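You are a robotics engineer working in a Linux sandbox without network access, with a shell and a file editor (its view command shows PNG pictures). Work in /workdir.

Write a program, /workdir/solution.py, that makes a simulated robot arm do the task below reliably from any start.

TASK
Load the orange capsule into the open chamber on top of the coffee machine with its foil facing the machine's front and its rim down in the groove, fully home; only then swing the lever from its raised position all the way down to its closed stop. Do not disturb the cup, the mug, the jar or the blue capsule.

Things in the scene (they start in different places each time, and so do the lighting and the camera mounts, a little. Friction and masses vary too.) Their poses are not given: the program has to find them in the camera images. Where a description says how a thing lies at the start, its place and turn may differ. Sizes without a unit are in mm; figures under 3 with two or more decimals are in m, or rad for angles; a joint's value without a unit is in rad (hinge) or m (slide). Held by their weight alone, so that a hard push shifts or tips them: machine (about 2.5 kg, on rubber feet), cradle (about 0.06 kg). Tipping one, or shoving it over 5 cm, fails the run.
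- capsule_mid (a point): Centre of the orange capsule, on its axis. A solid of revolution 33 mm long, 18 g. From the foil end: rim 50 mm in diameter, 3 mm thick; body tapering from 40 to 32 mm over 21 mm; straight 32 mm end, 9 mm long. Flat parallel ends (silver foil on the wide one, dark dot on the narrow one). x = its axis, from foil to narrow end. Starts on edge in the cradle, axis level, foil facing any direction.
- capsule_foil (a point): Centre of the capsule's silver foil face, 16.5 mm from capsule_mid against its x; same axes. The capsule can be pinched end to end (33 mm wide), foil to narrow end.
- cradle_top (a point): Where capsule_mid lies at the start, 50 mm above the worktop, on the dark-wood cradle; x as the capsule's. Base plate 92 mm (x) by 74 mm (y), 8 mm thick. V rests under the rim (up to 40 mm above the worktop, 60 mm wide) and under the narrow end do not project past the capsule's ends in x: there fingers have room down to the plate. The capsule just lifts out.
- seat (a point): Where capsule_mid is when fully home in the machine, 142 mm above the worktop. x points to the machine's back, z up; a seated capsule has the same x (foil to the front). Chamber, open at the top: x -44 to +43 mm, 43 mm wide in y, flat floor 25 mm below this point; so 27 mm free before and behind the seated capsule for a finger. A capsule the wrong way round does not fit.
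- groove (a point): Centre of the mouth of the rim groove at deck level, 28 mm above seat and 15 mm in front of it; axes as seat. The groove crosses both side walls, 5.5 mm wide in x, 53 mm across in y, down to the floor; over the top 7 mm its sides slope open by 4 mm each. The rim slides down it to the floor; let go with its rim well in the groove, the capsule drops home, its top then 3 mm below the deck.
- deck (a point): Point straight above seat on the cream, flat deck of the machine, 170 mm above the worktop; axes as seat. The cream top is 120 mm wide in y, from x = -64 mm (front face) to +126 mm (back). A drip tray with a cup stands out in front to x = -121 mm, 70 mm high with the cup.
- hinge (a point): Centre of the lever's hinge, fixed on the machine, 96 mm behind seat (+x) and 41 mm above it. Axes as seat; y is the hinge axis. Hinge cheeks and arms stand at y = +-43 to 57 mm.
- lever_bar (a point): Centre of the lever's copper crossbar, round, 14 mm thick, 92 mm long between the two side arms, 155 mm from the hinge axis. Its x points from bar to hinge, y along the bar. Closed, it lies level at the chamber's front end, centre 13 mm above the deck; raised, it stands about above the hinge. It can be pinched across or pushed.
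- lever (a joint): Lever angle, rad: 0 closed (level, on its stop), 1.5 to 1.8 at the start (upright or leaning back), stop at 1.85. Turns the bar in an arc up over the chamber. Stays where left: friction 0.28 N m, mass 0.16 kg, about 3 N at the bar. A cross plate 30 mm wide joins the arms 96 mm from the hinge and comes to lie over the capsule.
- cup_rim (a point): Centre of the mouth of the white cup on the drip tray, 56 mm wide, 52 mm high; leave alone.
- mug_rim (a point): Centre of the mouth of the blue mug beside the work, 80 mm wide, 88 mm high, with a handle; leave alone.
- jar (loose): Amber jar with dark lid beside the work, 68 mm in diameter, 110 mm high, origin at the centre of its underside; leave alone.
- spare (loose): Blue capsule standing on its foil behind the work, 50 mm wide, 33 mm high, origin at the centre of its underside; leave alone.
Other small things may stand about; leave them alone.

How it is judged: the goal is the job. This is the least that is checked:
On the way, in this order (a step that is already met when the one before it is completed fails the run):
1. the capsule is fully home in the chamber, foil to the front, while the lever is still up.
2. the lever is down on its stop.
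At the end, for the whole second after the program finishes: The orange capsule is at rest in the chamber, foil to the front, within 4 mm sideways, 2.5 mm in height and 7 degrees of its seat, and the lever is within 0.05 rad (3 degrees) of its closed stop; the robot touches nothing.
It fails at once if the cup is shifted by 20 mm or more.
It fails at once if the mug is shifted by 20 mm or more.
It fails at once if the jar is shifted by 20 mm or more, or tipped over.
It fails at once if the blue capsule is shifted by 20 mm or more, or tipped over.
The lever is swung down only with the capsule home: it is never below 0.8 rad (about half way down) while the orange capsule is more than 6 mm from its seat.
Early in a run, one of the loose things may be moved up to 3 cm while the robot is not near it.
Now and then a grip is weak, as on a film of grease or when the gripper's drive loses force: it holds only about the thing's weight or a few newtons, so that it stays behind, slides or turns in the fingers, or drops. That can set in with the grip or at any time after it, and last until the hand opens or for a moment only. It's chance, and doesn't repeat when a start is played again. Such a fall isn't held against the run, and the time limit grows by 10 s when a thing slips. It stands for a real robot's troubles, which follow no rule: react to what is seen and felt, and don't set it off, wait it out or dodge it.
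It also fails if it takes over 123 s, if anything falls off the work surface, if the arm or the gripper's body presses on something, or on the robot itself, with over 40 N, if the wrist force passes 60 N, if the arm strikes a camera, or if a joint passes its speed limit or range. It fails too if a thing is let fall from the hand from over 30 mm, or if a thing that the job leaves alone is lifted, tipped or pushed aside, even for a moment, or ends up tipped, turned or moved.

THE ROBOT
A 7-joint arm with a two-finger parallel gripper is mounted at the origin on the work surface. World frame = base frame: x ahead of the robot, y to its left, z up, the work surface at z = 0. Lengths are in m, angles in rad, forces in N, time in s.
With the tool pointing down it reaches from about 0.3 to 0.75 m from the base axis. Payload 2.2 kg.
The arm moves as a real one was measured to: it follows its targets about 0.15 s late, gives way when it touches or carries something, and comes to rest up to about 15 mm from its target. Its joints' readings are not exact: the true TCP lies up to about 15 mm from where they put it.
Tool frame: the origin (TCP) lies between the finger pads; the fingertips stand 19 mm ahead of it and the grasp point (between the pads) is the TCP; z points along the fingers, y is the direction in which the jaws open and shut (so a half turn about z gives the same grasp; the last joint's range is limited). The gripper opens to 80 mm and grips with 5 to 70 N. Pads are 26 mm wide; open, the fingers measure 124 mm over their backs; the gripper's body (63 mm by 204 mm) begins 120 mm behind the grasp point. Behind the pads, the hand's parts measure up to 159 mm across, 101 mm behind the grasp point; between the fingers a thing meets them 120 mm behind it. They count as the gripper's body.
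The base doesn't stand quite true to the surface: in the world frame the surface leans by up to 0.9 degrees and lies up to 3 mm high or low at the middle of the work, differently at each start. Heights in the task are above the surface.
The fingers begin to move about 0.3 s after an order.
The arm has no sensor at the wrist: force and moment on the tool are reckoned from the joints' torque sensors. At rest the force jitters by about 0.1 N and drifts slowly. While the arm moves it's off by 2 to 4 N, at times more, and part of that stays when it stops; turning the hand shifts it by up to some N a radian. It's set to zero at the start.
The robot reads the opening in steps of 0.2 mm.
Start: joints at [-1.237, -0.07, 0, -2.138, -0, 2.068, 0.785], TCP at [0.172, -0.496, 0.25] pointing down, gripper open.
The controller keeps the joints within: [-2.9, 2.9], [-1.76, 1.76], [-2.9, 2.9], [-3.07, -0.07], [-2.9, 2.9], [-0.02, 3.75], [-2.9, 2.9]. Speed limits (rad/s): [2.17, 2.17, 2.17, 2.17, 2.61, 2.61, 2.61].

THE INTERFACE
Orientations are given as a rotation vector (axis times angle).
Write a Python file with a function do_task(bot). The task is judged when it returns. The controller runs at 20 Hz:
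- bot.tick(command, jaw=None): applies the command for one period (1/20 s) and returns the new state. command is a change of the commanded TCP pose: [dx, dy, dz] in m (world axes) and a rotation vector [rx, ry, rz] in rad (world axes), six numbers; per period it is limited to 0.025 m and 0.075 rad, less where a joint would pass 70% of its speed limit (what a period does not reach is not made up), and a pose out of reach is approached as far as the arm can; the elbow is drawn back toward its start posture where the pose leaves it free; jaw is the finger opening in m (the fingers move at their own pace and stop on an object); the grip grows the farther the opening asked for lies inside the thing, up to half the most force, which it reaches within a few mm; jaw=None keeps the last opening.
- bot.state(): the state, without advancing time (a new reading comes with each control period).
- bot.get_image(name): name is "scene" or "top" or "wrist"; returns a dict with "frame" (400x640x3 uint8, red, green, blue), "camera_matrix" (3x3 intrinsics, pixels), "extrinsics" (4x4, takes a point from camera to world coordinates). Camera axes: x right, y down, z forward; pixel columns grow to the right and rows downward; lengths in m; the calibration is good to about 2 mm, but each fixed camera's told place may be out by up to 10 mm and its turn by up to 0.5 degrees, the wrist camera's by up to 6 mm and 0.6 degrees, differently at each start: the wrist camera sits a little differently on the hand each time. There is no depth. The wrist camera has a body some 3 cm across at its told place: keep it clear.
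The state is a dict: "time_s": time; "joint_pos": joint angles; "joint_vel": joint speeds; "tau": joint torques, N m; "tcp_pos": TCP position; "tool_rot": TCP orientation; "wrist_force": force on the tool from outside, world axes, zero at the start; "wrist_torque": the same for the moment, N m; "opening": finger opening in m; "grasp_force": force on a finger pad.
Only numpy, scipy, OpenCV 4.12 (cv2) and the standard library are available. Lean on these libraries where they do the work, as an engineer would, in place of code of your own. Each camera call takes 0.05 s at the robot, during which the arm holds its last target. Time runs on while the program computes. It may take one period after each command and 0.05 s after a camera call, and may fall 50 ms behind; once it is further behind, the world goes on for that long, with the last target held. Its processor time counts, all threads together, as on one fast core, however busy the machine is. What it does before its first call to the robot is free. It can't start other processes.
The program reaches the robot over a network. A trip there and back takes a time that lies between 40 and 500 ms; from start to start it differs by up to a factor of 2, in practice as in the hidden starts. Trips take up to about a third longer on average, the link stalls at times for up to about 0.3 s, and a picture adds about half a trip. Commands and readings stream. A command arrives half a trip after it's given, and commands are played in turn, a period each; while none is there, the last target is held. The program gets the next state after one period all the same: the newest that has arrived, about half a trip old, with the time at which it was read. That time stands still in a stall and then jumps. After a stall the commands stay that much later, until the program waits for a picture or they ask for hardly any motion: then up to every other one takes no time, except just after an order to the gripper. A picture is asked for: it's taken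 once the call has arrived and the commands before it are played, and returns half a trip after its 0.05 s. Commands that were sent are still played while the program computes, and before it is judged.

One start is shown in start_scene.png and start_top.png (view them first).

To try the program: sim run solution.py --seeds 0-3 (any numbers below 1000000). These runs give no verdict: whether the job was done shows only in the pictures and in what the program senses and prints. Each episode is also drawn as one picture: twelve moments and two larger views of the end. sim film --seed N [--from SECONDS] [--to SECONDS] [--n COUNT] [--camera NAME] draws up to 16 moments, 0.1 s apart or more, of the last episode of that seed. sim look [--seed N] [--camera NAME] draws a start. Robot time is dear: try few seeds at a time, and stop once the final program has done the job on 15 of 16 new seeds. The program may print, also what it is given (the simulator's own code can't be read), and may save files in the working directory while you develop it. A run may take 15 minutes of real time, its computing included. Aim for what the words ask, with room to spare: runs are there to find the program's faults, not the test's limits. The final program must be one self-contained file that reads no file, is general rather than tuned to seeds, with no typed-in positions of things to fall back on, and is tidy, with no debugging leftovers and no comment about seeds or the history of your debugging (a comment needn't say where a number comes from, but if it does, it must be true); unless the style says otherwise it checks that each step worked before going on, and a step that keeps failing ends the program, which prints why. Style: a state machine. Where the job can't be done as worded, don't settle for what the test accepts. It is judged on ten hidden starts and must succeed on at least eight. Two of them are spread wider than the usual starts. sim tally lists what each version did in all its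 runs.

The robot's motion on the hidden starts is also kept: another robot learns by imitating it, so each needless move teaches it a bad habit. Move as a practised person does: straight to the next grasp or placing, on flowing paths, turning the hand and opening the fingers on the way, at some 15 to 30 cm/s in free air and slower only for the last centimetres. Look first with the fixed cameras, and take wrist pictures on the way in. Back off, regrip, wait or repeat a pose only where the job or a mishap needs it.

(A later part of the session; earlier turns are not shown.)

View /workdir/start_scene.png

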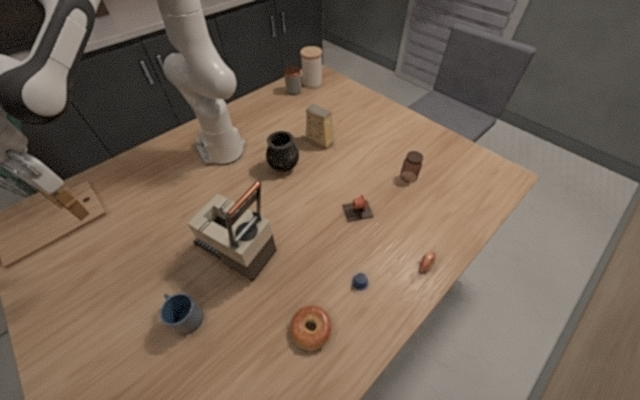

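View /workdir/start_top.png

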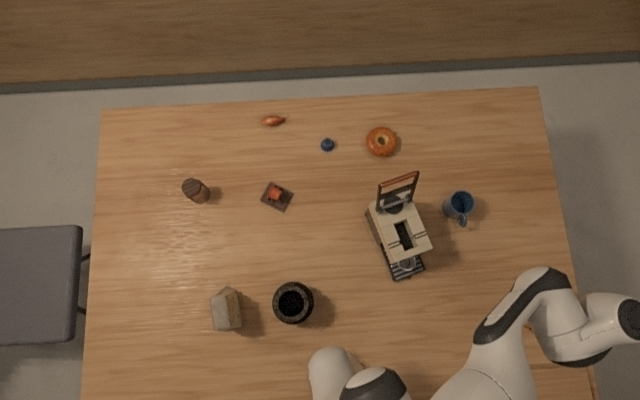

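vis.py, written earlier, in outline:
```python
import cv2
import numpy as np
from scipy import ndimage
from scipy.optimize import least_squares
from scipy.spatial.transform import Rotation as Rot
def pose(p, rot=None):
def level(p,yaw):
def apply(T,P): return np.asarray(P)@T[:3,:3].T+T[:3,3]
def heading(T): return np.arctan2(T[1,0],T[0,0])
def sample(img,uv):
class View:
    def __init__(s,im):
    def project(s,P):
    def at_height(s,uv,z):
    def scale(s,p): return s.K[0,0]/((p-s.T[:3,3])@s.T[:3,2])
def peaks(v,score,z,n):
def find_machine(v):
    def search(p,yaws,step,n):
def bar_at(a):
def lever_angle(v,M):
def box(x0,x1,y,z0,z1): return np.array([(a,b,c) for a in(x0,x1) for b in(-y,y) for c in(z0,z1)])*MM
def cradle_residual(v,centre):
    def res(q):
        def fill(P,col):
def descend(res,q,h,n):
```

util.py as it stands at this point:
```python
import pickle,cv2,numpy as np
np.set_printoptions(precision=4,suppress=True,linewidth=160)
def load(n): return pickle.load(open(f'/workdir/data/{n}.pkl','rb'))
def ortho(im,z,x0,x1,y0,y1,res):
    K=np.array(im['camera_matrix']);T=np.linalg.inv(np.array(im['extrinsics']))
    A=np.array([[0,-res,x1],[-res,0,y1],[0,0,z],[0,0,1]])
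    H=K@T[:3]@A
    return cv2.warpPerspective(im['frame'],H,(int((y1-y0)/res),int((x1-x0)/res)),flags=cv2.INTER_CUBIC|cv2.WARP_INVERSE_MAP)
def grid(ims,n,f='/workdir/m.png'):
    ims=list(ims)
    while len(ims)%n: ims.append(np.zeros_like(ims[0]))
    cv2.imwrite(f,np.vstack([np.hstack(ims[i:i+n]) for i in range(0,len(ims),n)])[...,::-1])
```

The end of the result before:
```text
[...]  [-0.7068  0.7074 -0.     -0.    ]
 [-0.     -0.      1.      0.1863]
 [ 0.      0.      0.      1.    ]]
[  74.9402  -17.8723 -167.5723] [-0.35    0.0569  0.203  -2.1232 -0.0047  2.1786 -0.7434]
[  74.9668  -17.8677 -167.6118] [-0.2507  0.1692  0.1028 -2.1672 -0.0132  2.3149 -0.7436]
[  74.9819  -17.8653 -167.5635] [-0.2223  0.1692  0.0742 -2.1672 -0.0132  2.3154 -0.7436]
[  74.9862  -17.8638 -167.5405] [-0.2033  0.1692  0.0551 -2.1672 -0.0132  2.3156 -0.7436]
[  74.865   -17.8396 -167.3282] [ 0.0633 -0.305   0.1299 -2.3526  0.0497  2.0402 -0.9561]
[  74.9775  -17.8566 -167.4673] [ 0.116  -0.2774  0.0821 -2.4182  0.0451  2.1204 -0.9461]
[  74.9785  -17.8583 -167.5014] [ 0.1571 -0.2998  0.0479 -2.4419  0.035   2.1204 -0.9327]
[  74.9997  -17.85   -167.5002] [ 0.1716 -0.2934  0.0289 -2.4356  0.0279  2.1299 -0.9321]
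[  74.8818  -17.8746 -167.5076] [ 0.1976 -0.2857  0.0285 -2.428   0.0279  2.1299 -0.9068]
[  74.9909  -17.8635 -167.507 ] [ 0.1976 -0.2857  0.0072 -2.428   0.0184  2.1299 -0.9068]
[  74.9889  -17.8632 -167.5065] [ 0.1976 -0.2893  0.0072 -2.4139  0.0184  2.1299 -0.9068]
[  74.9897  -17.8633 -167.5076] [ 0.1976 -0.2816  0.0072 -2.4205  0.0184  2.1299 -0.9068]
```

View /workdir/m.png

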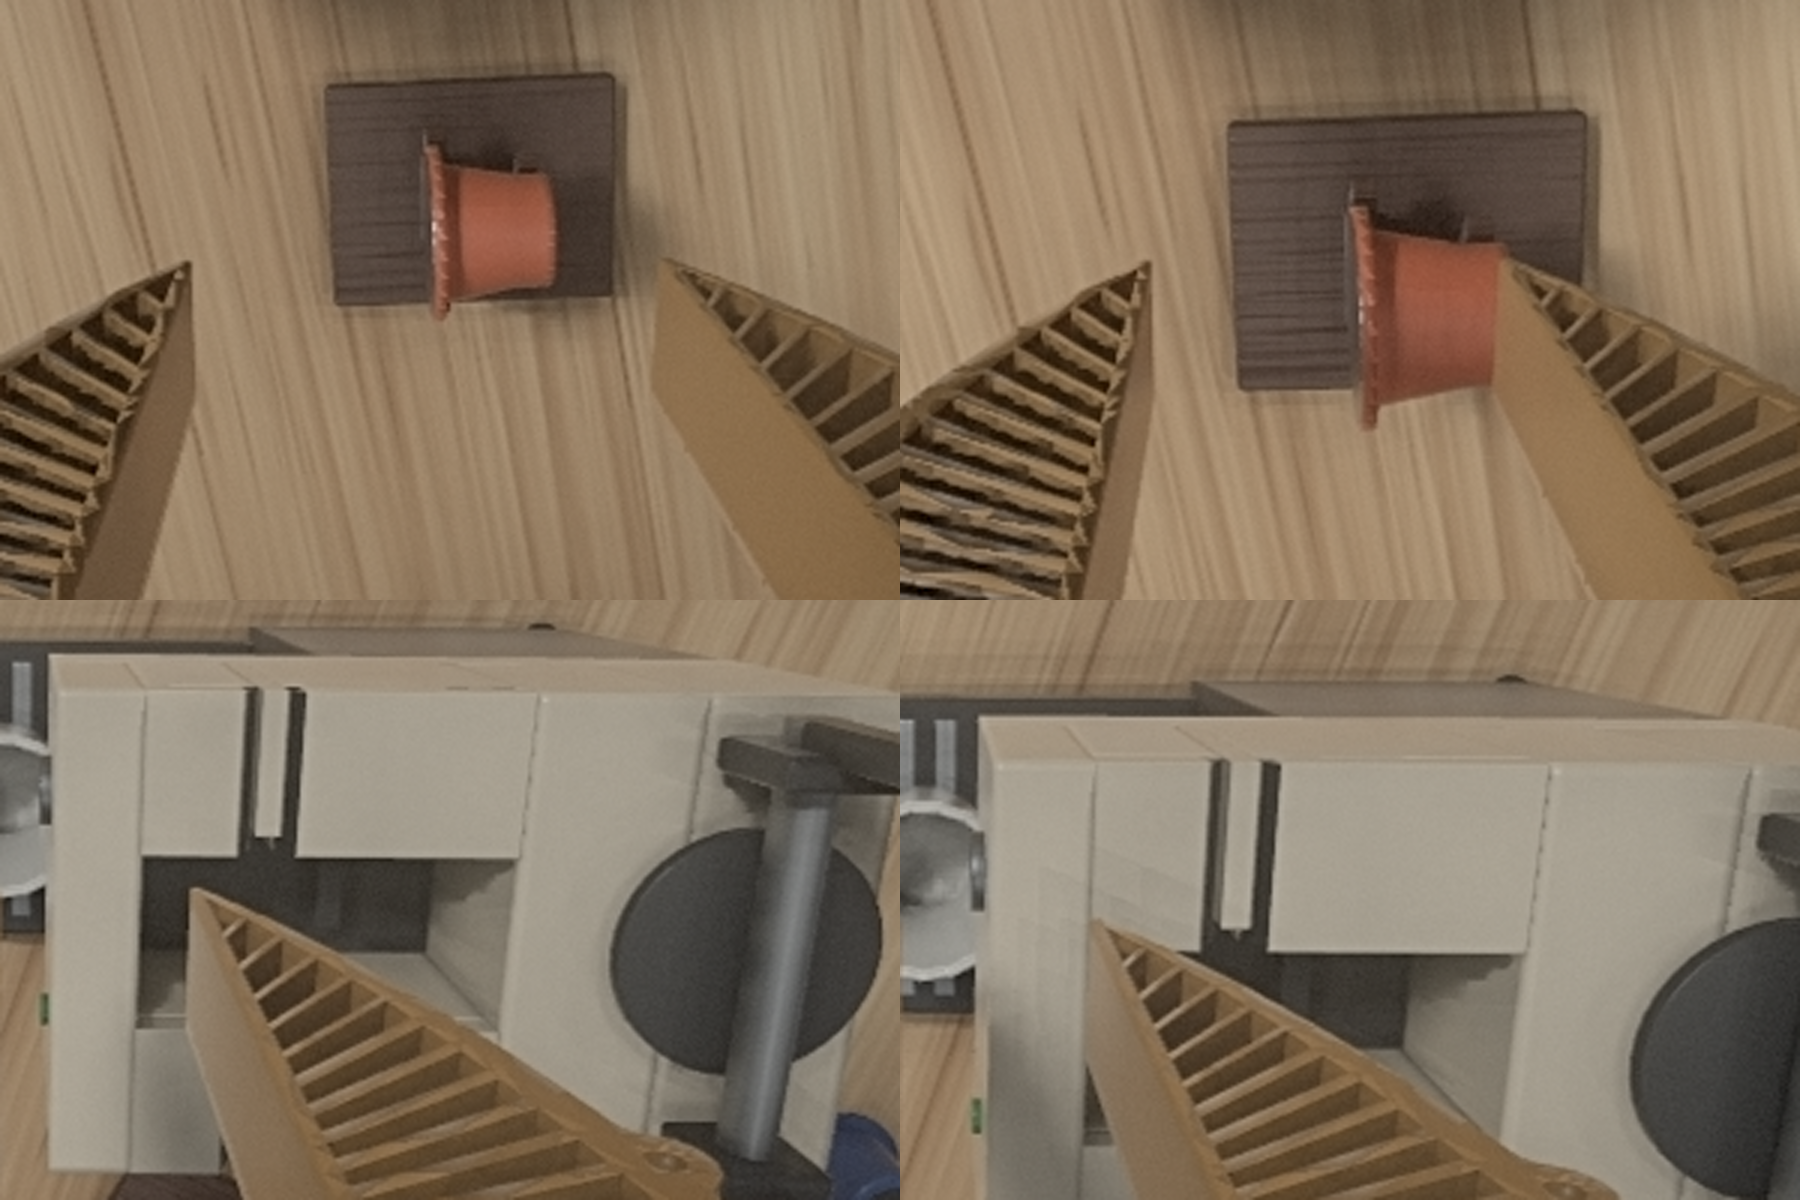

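```bash
cd /workdir; cat > kin.py <<'E'
from vis import *
DH=[(0,.333,0),(0,0,-1),(0,.316,1),(.0825,0,1),(-.0825,.384,-1),(0,0,1),(.088,0,1)]
LINKS=[pose([a,0,0],Rot.from_euler('x',al*np.pi/2))@pose([0,0,d]) for a,d,al in DH]
TOOL=level([0,0,.2933],-.785)
def fk(q):
    T=np.eye(4);F=[]
    for L,t in zip(LINKS,q): T=T@L@level([0,0,0],t);F.append(T)
    T=T@TOOL;F=np.array(F);z=F[:,:3,2]
    return T,np.vstack([np.cross(z,T[:3,3]-F[:,:3,3]).T,z.T])
def diff(A,B): return np.r_[A[:3,3]-B[:3,3],Rot.from_matrix(A[:3,:3]@B[:3,:3].T).as_rotvec()]
def down(yaw): return Rot.from_euler('z',yaw)*Rot.from_euler('x',np.pi)
E
cat >> util.py <<'E'
def plot(rows,f='/workdir/m.png',W=1600,H=170):
    ims=[]
    for name,t,ys in rows:
        im=np.full((H,W,3),255,np.uint8); lo=min(np.min(y) for y in ys);hi=max(np.max(y) for y in ys)+1e-9
        Y=lambda y:H-5-(y-lo)/(hi-lo)*(H-10); X=lambda x:(x-t[0])/(t[-1]-t[0])*W
        for k in range(int(t[0])+1,int(t[-1])+1): cv2.line(im,(int(X(k)),0),(int(X(k)),H),(230,230,230)); cv2.putText(im,str(k),(int(X(k)),H-3),0,.35,(90,90,90))
        if lo<0<hi: cv2.line(im,(0,int(Y(0))),(W,int(Y(0))),(150,150,150))
        for y,c in zip(ys,[(220,0,0),(0,160,0),(0,0,230),(0,0,0)]): cv2.polylines(im,[np.c_[X(np.array(t)),Y(np.array(y))].astype(np.int32)],False,c,1,cv2.LINE_AA)
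        cv2.putText(im,'%s [%.3g, %.3g]'%(name,lo,hi),(5,14),0,.5,(0,0,0)); im[-1]=0; ims.append(im)
    grid(ims,1,f)
E
cat > t2.py <<'E'
from util import *; from kin import *
log,pics,M,C=load('p1')
q0=np.array([-1.237,-0.07,0,-2.138,0,2.068,.785])
t=np.array([l[3]['time_s'] for l in log]); Q=np.array([l[3]['joint_pos'] for l in log]); V=np.array([l[3]['joint_vel'] for l in log])
brk=sorted({p[3] for p in pics}); tc=t.copy()
for a,b in zip(brk[:-1],brk[1:]): k=np.arange(b-a)*.05; tc[a:b]=k+np.median(t[a:b]-k)
def sim(g,delay):
    q=q0.copy();out=[];T=np.arange(0,t[-1],.05)
    for x in T:
        i=max(np.searchsorted(tc+delay,x)-1,0); G=pose(log[i][0],down(log[i][1]))
        A,J=fk(q); P=np.linalg.pinv(J); q=q+P@diff(G,A)+g*(np.eye(7)-P@J)@(q0-q)
        A,J=fk(q); q=q+np.linalg.pinv(J)@diff(G,A); out.append(q)
    return np.array([np.interp(t,T,c) for c in np.array(out).T]).T
plot([(f'q{j+1}',t,[Q[:,j]]) for j in range(7)])
E
python3 t2.py
```

View /workdir/m.png

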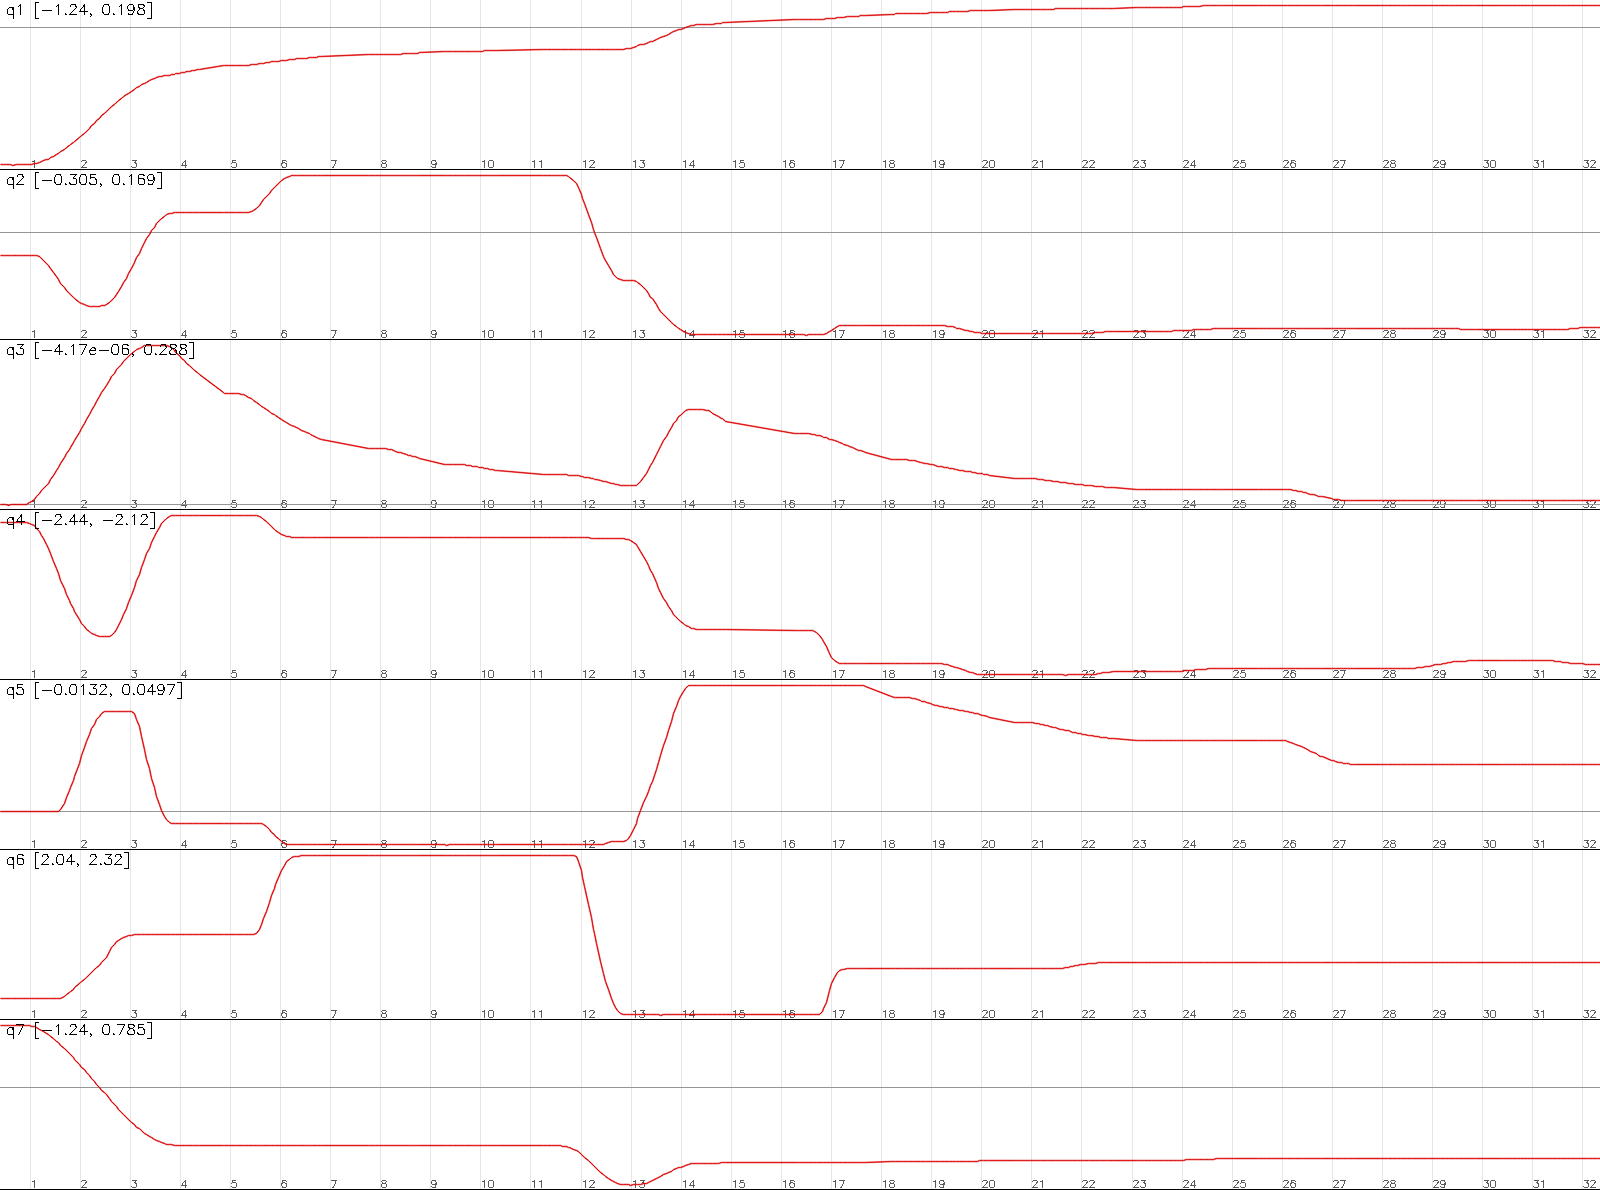

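```bash
cd /workdir; sed -i '/^def sim/,$d' t2.py; cat >> t2.py <<'E'
def qcmd(g):
    q=q0.copy();out=[]
    for l in log:
        G=pose(l[0],down(l[1]))
        A,J=fk(q); P=np.linalg.pinv(J); q=q+P@diff(G,A)+g*(np.eye(7)-P@J)@(q0-q)
        A,J=fk(q); q=q+np.linalg.pinv(J)@diff(G,A); out.append(q)
    return np.array(out)
best=min((np.abs(np.interp(t,tc+.45,qcmd(g)[:,2])-Q[:,2]).mean(),g) for g in (.015,.0175,.02,.0225,.025,.03)); print(best)
QC=qcmd(best[1])
Js=np.array([fk(q)[1] for q in Q])
dt=.025;T=np.arange(0,t[-1]+.1,dt)
def sim(x):
    d=x[:7];delay,tau=x[7:9]
    C=np.array([np.interp(T,tc+delay,c) for c in QC.T]).T
    q=Q[0].copy();o=[]
    for c in C:
        e=c-q+x[9:16]; q=q+np.sign(e)*np.maximum(abs(e)-d,0)*dt/tau; o.append(q)
    return np.array([np.interp(t,T,c) for c in np.array(o).T]).T
W=np.array([1,1,1,.2,.2,.2])*1e3
f=lambda x:np.r_[(np.einsum('nij,nj->ni',Js,sim(x)-Q)*W).ravel(),x[9:]*300]
r=least_squares(f,np.r_[[.005]*7,.3,.12,[0]*7],loss='soft_l1',x_scale=np.r_[[.005]*7,.1,.1,[.005]*7],diff_step=None);print(r.x)
E=f(r.x)[:-7].reshape(-1,6)
Cq=np.array([np.interp(t,tc+r.x[7]+r.x[8],c) for c in QC.T]).T
plot([(f'e{j+1}',t,[(Cq-Q)[:,j].clip(-.03,.03),np.clip(V[:,j],-.02,.02)/2]) for j in range(7)]+[('res',t,list(E.T[:3].clip(-5,5)))],H=140)
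E
python3 t2.py
```

View /workdir/m.png

```text
(np.float64(0.3666365585816654), 0.03)
[ 0.0026  0.0171 -0.001   0.0132  0.0149  0.0153  0.0312  0.4193  0.0211 -0.0037  0.0206  0.0029 -0.0026 -0.0026  0.0079  0.0077]
/workdir/t2.py:23: RuntimeWarning: overflow encountered in divide
  e=c-q+x[9:16]; q=q+np.sign(e)*np.maximum(abs(e)-d,0)*dt/tau; o.append(q)
/workdir/t2.py:23: RuntimeWarning: invalid value encountered in add
  e=c-q+x[9:16]; q=q+np.sign(e)*np.maximum(abs(e)-d,0)*dt/tau; o.append(q)
/workdir/t2.py:26: RuntimeWarning: overflow encountered in multiply
  f=lambda x:np.r_[(np.einsum('nij,nj->ni',Js,sim(x)-Q)*W).ravel(),x[9:]*300]
```

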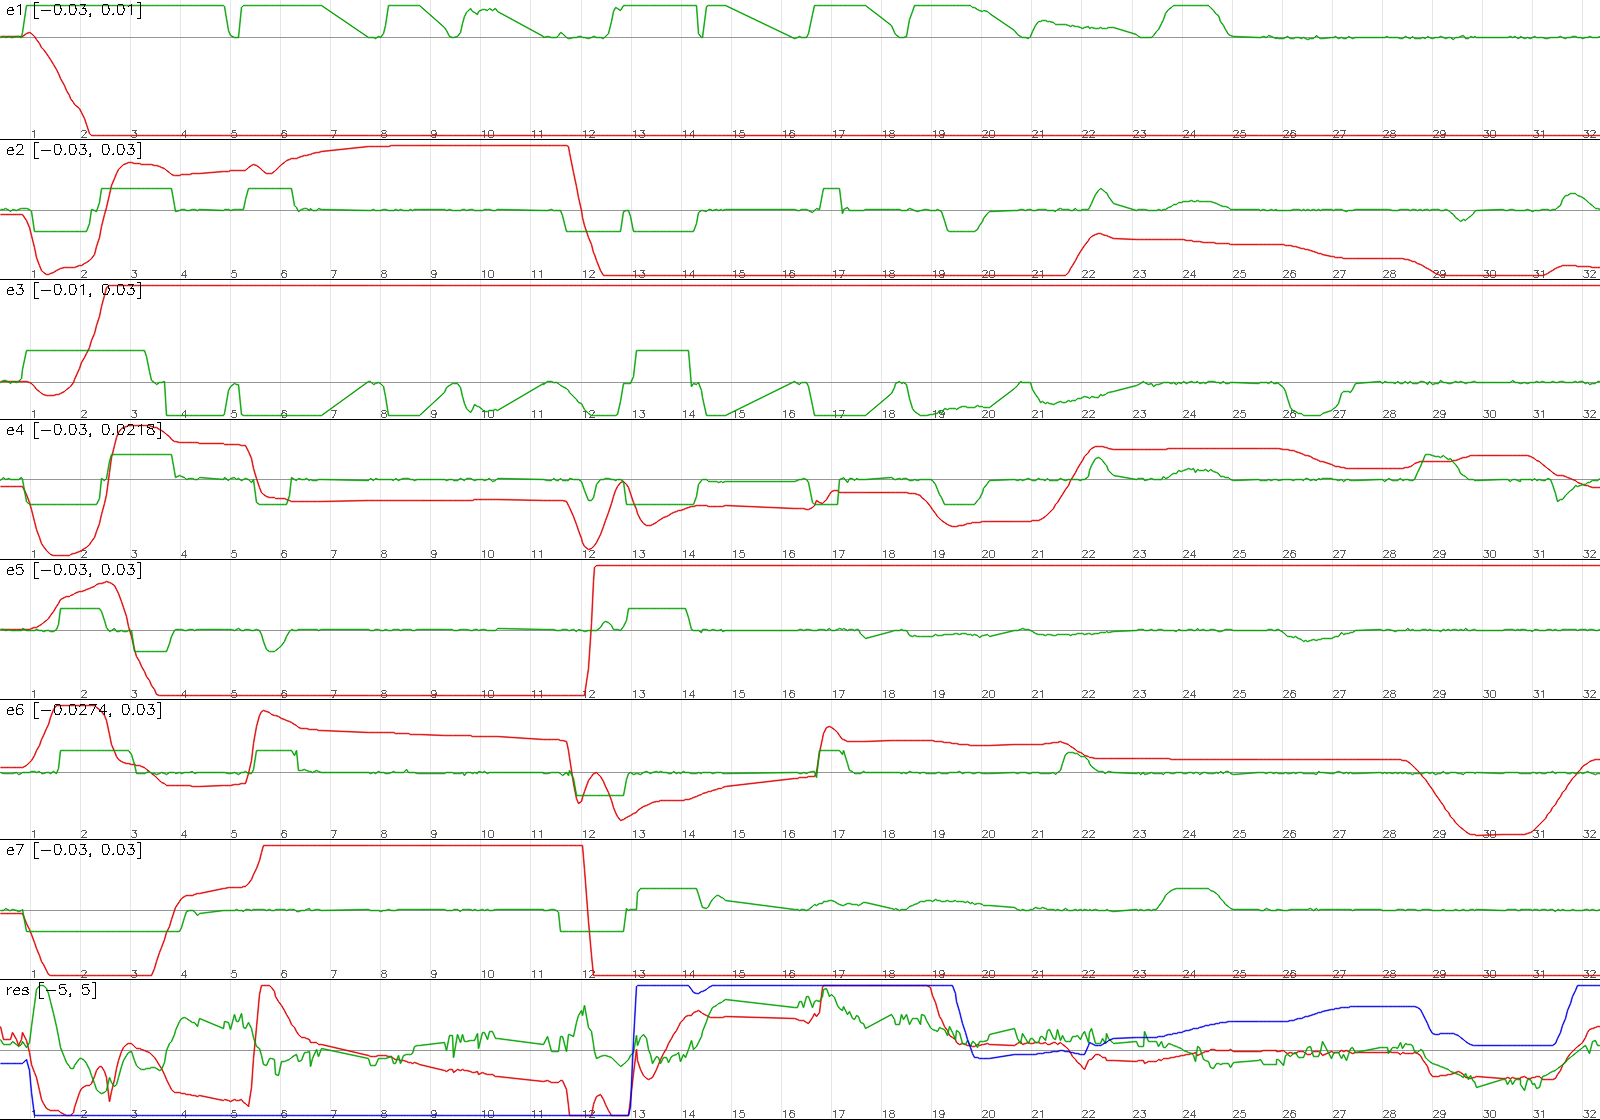

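```bash
cd /workdir; sed -i '/^def qcmd/,$d' t2.py; cat >> t2.py <<'E'
def qcmd(g):
    q=q0.copy();out=[]
    for l in log:
        G=pose(l[0],down(l[1]))
        A,J=fk(q); P=np.linalg.pinv(J); q=q+P@diff(G,A)-g*(np.eye(7)-P@J)[:,2]*q[2]
        A,J=fk(q); q=q+np.linalg.pinv(J)@diff(G,A); out.append(q)
    return np.array(out)
best=min((np.abs(np.interp(t,tc+.45,qcmd(g)[:,2])-Q[:,2]).mean(),g) for g in (.03,.035,.04,.045,.05)); print(best)
QC=qcmd(best[1])
Js=np.array([fk(q)[1] for q in Q])
def err(delay):
    i=np.clip(np.searchsorted(tc+delay,t),1,len(t)-1); w=np.clip(1-(tc[i]+delay-t)/.05,0,1)[:,None]
    return QC[i]*w+QC[i-1]*(1-w)-Q
E=err(.3)
Kq=np.diag([40,30,50,25,35,25,10.]);Kx=np.diag([750]*3+[15.]*3);Dq=np.diag([4,6,5,5,3,2,1.]);Dx=np.diag([37]*3+[2.]*3)
tau=np.array([(Kq+J.T@Kx@J)@e-(Dq+J.T@Dx@J)@v for J,e,v in zip(Js,E,V)])
plot([(f'e{j+1}',t,[(E-.15*V)[:,j].clip(-.03,.03),np.clip(V[:,j],-.01,.01),tau[:,j].clip(-3,3)/100]) for j in range(7)],H=170)
E
python3 t2.py
```

View /workdir/m.png

```text
(np.float64(0.005397235548649677), 0.035)
```

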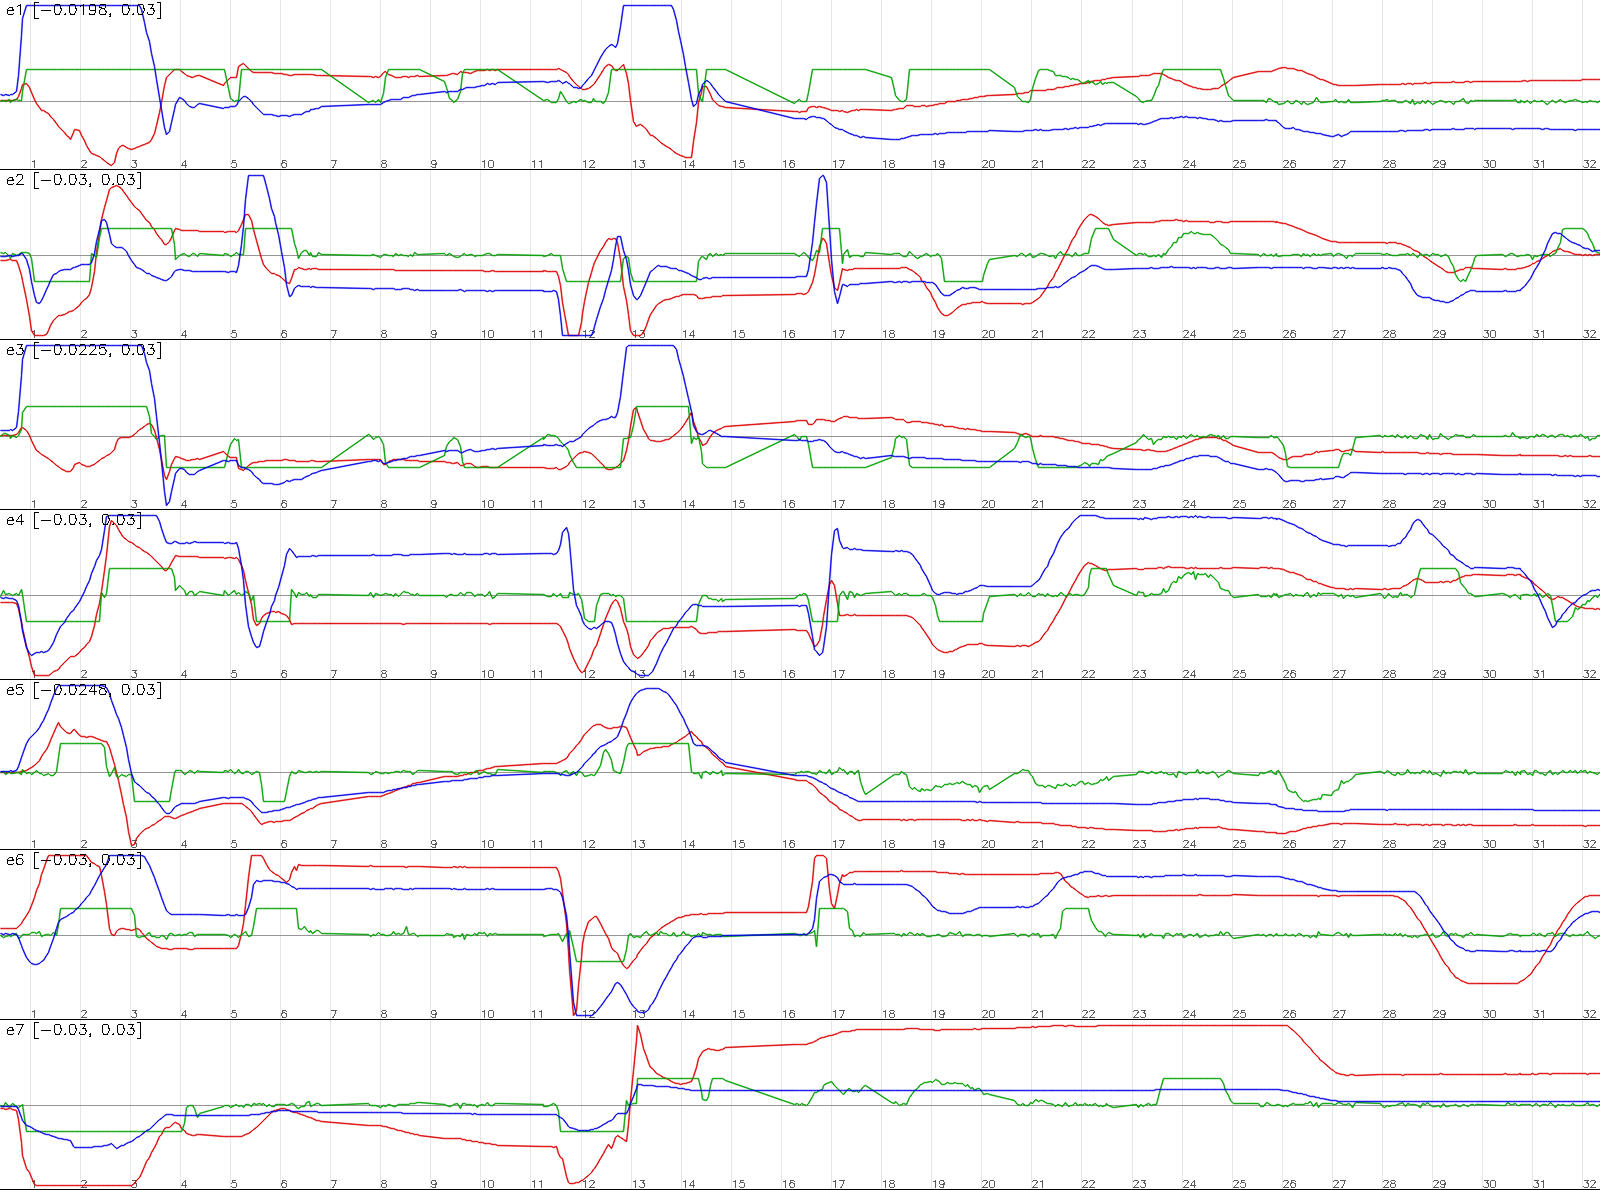

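```bash
cd /workdir; sed -i '/^E=err/,$d' t2.py; cat >> t2.py <<'E'
Kq=np.diag([40,30,50,25,35,25,10.]);Dq=np.diag([4,6,5,5,3,2,1.]);Dx=np.diag([37]*3+[2.]*3)
Z=np.array([fk(q)[0][:3,2] for q in Q])
slow=np.abs(V).max(1)<.12
def taus(x):
    E=err(x[0]); Kx=np.diag([x[1]]*3+[x[2]]*3)
    J=Js.copy(); J[:,:3]+=np.cross(J[:,3:],-x[3]*Z[:,:,None],axis=1); Jt=J.transpose(0,2,1)
    return ((Kq+Jt@Kx@J)@(E-x[4]*V)[...,None])[...,0]
mv=(np.abs(V)>.003)*np.where(slow,1,.15)[:,None]
f=lambda x:((taus(x)-np.sign(V)*x[5:12]-x[12:])*mv).ravel()
for kx in (400,750,1500):
  for L in (.1,.186,.29):
    g=lambda y:f(np.r_[y[0],kx,15,L,y[1:]])
    r=least_squares(g,np.r_[.3,.15,[.5]*7,[0]*7],loss='soft_l1',f_scale=.1); print(kx,L,r.cost.round(2),r.x.round(2))
    if (kx,L)==(400,.186): x=np.r_[r.x[0],kx,15,L,r.x[1:]]
tau=taus(x)
plot([(f'e{j+1}',t,[tau[:,j].clip(-1.5,1.5),np.clip(V[:,j],-.01,.01)*50]) for j in range(7)],H=150)
E
python3 t2.py
```

View /workdir/m.png

```text
(np.float64(0.005397235548649677), 0.035)
400 0.1 10.58 [ 0.43 -0.    0.28  0.62  0.16  0.73  0.68  0.98  0.54 -0.38 -0.47 -0.17  0.5  -0.06  0.14  0.02]
400 0.186 9.61 [ 0.43 -0.   -6.52  0.77  0.12  0.63  0.64  0.79  0.54  6.64 -0.48 -0.07  0.34 -0.06  0.15  0.01]
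400 0.29 11.15 [ 0.42 -0.   -0.37  0.99  0.05  0.51  0.67  0.69  0.55  0.77 -0.6   0.07  0.26 -0.07  0.22  0.01]
750 0.1 13.61 [ 0.44 -0.01 -0.33  0.8   0.22  1.15  0.73  1.26  0.54  0.14 -0.65 -0.21  0.83 -0.04  0.11  0.01]
750 0.186 10.45 [ 0.43 -0.01  1.11  1.04  0.15  0.97  0.64  0.9   0.55 -0.88 -0.61  0.    0.53 -0.05  0.12  0.01]
750 0.29 14.99 [  0.43  -0.01 -19.7    1.43   0.01   0.72   0.69   0.69   0.56  20.38  -0.83   0.26   0.36  -0.08   0.24  -0.  ]
1500 0.1 23.59 [ 0.44 -0.02 -0.07  1.04  0.26  2.06  0.82  1.77  0.55 -0.33 -0.96 -0.39  1.54 -0.02  0.04  0.  ]
1500 0.186 16.09 [ 0.43 -0.01 -3.39  1.66  0.17  1.69  0.64  1.1   0.55  3.8  -0.95  0.11  0.93 -0.03  0.07  0.  ]
1500 0.29 28.62 [ 0.42 -0.01 -1.92  2.35 -0.12  1.1   0.72  0.67  0.56  3.23 -1.31  0.7   0.54 -0.11  0.29 -0.  ]
```

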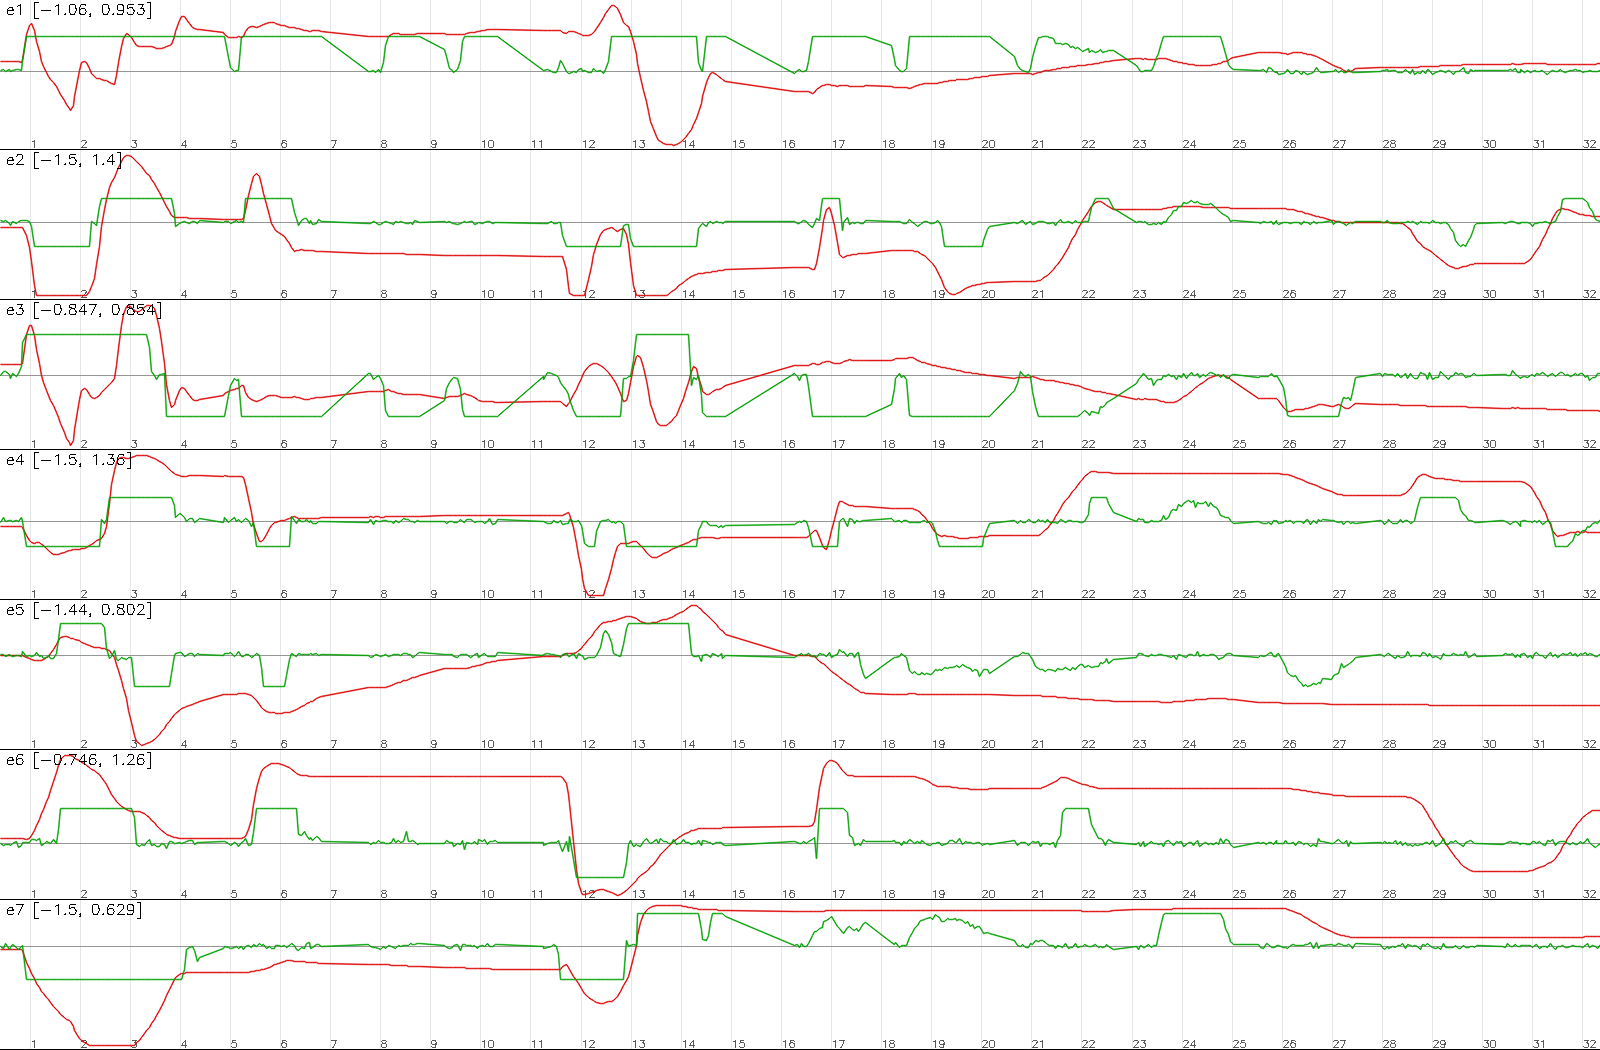

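```bash
cd /workdir; python3 - <<'E'
from util import *; from kin import *
ims=[]
for s in (0,3,6,11):
    d=load(f's{s}'); v=View(d['wrist']); st=d['state']; T=pose(st['tcp_pos'],Rot.from_rotvec(st['tool_rot']))
    y,z=np.meshgrid(np.arange(-90,90,.2),np.arange(30,-80,-.2))
    im=sample(v.rgb,v.project(apply(T,np.stack([0*y+13,y,z],-1)*MM))).astype(np.uint8).copy()
    for k in range(-80,90,20): cv2.line(im,((k+90)*5,0),((k+90)*5,550),(0,255,255))
    for k in range(20,-80,-20): cv2.line(im,(0,(30-k)*5),(900,(30-k)*5),(0,255,255))
    ims.append(im)
grid(ims,2)
E
```

View /workdir/m.png

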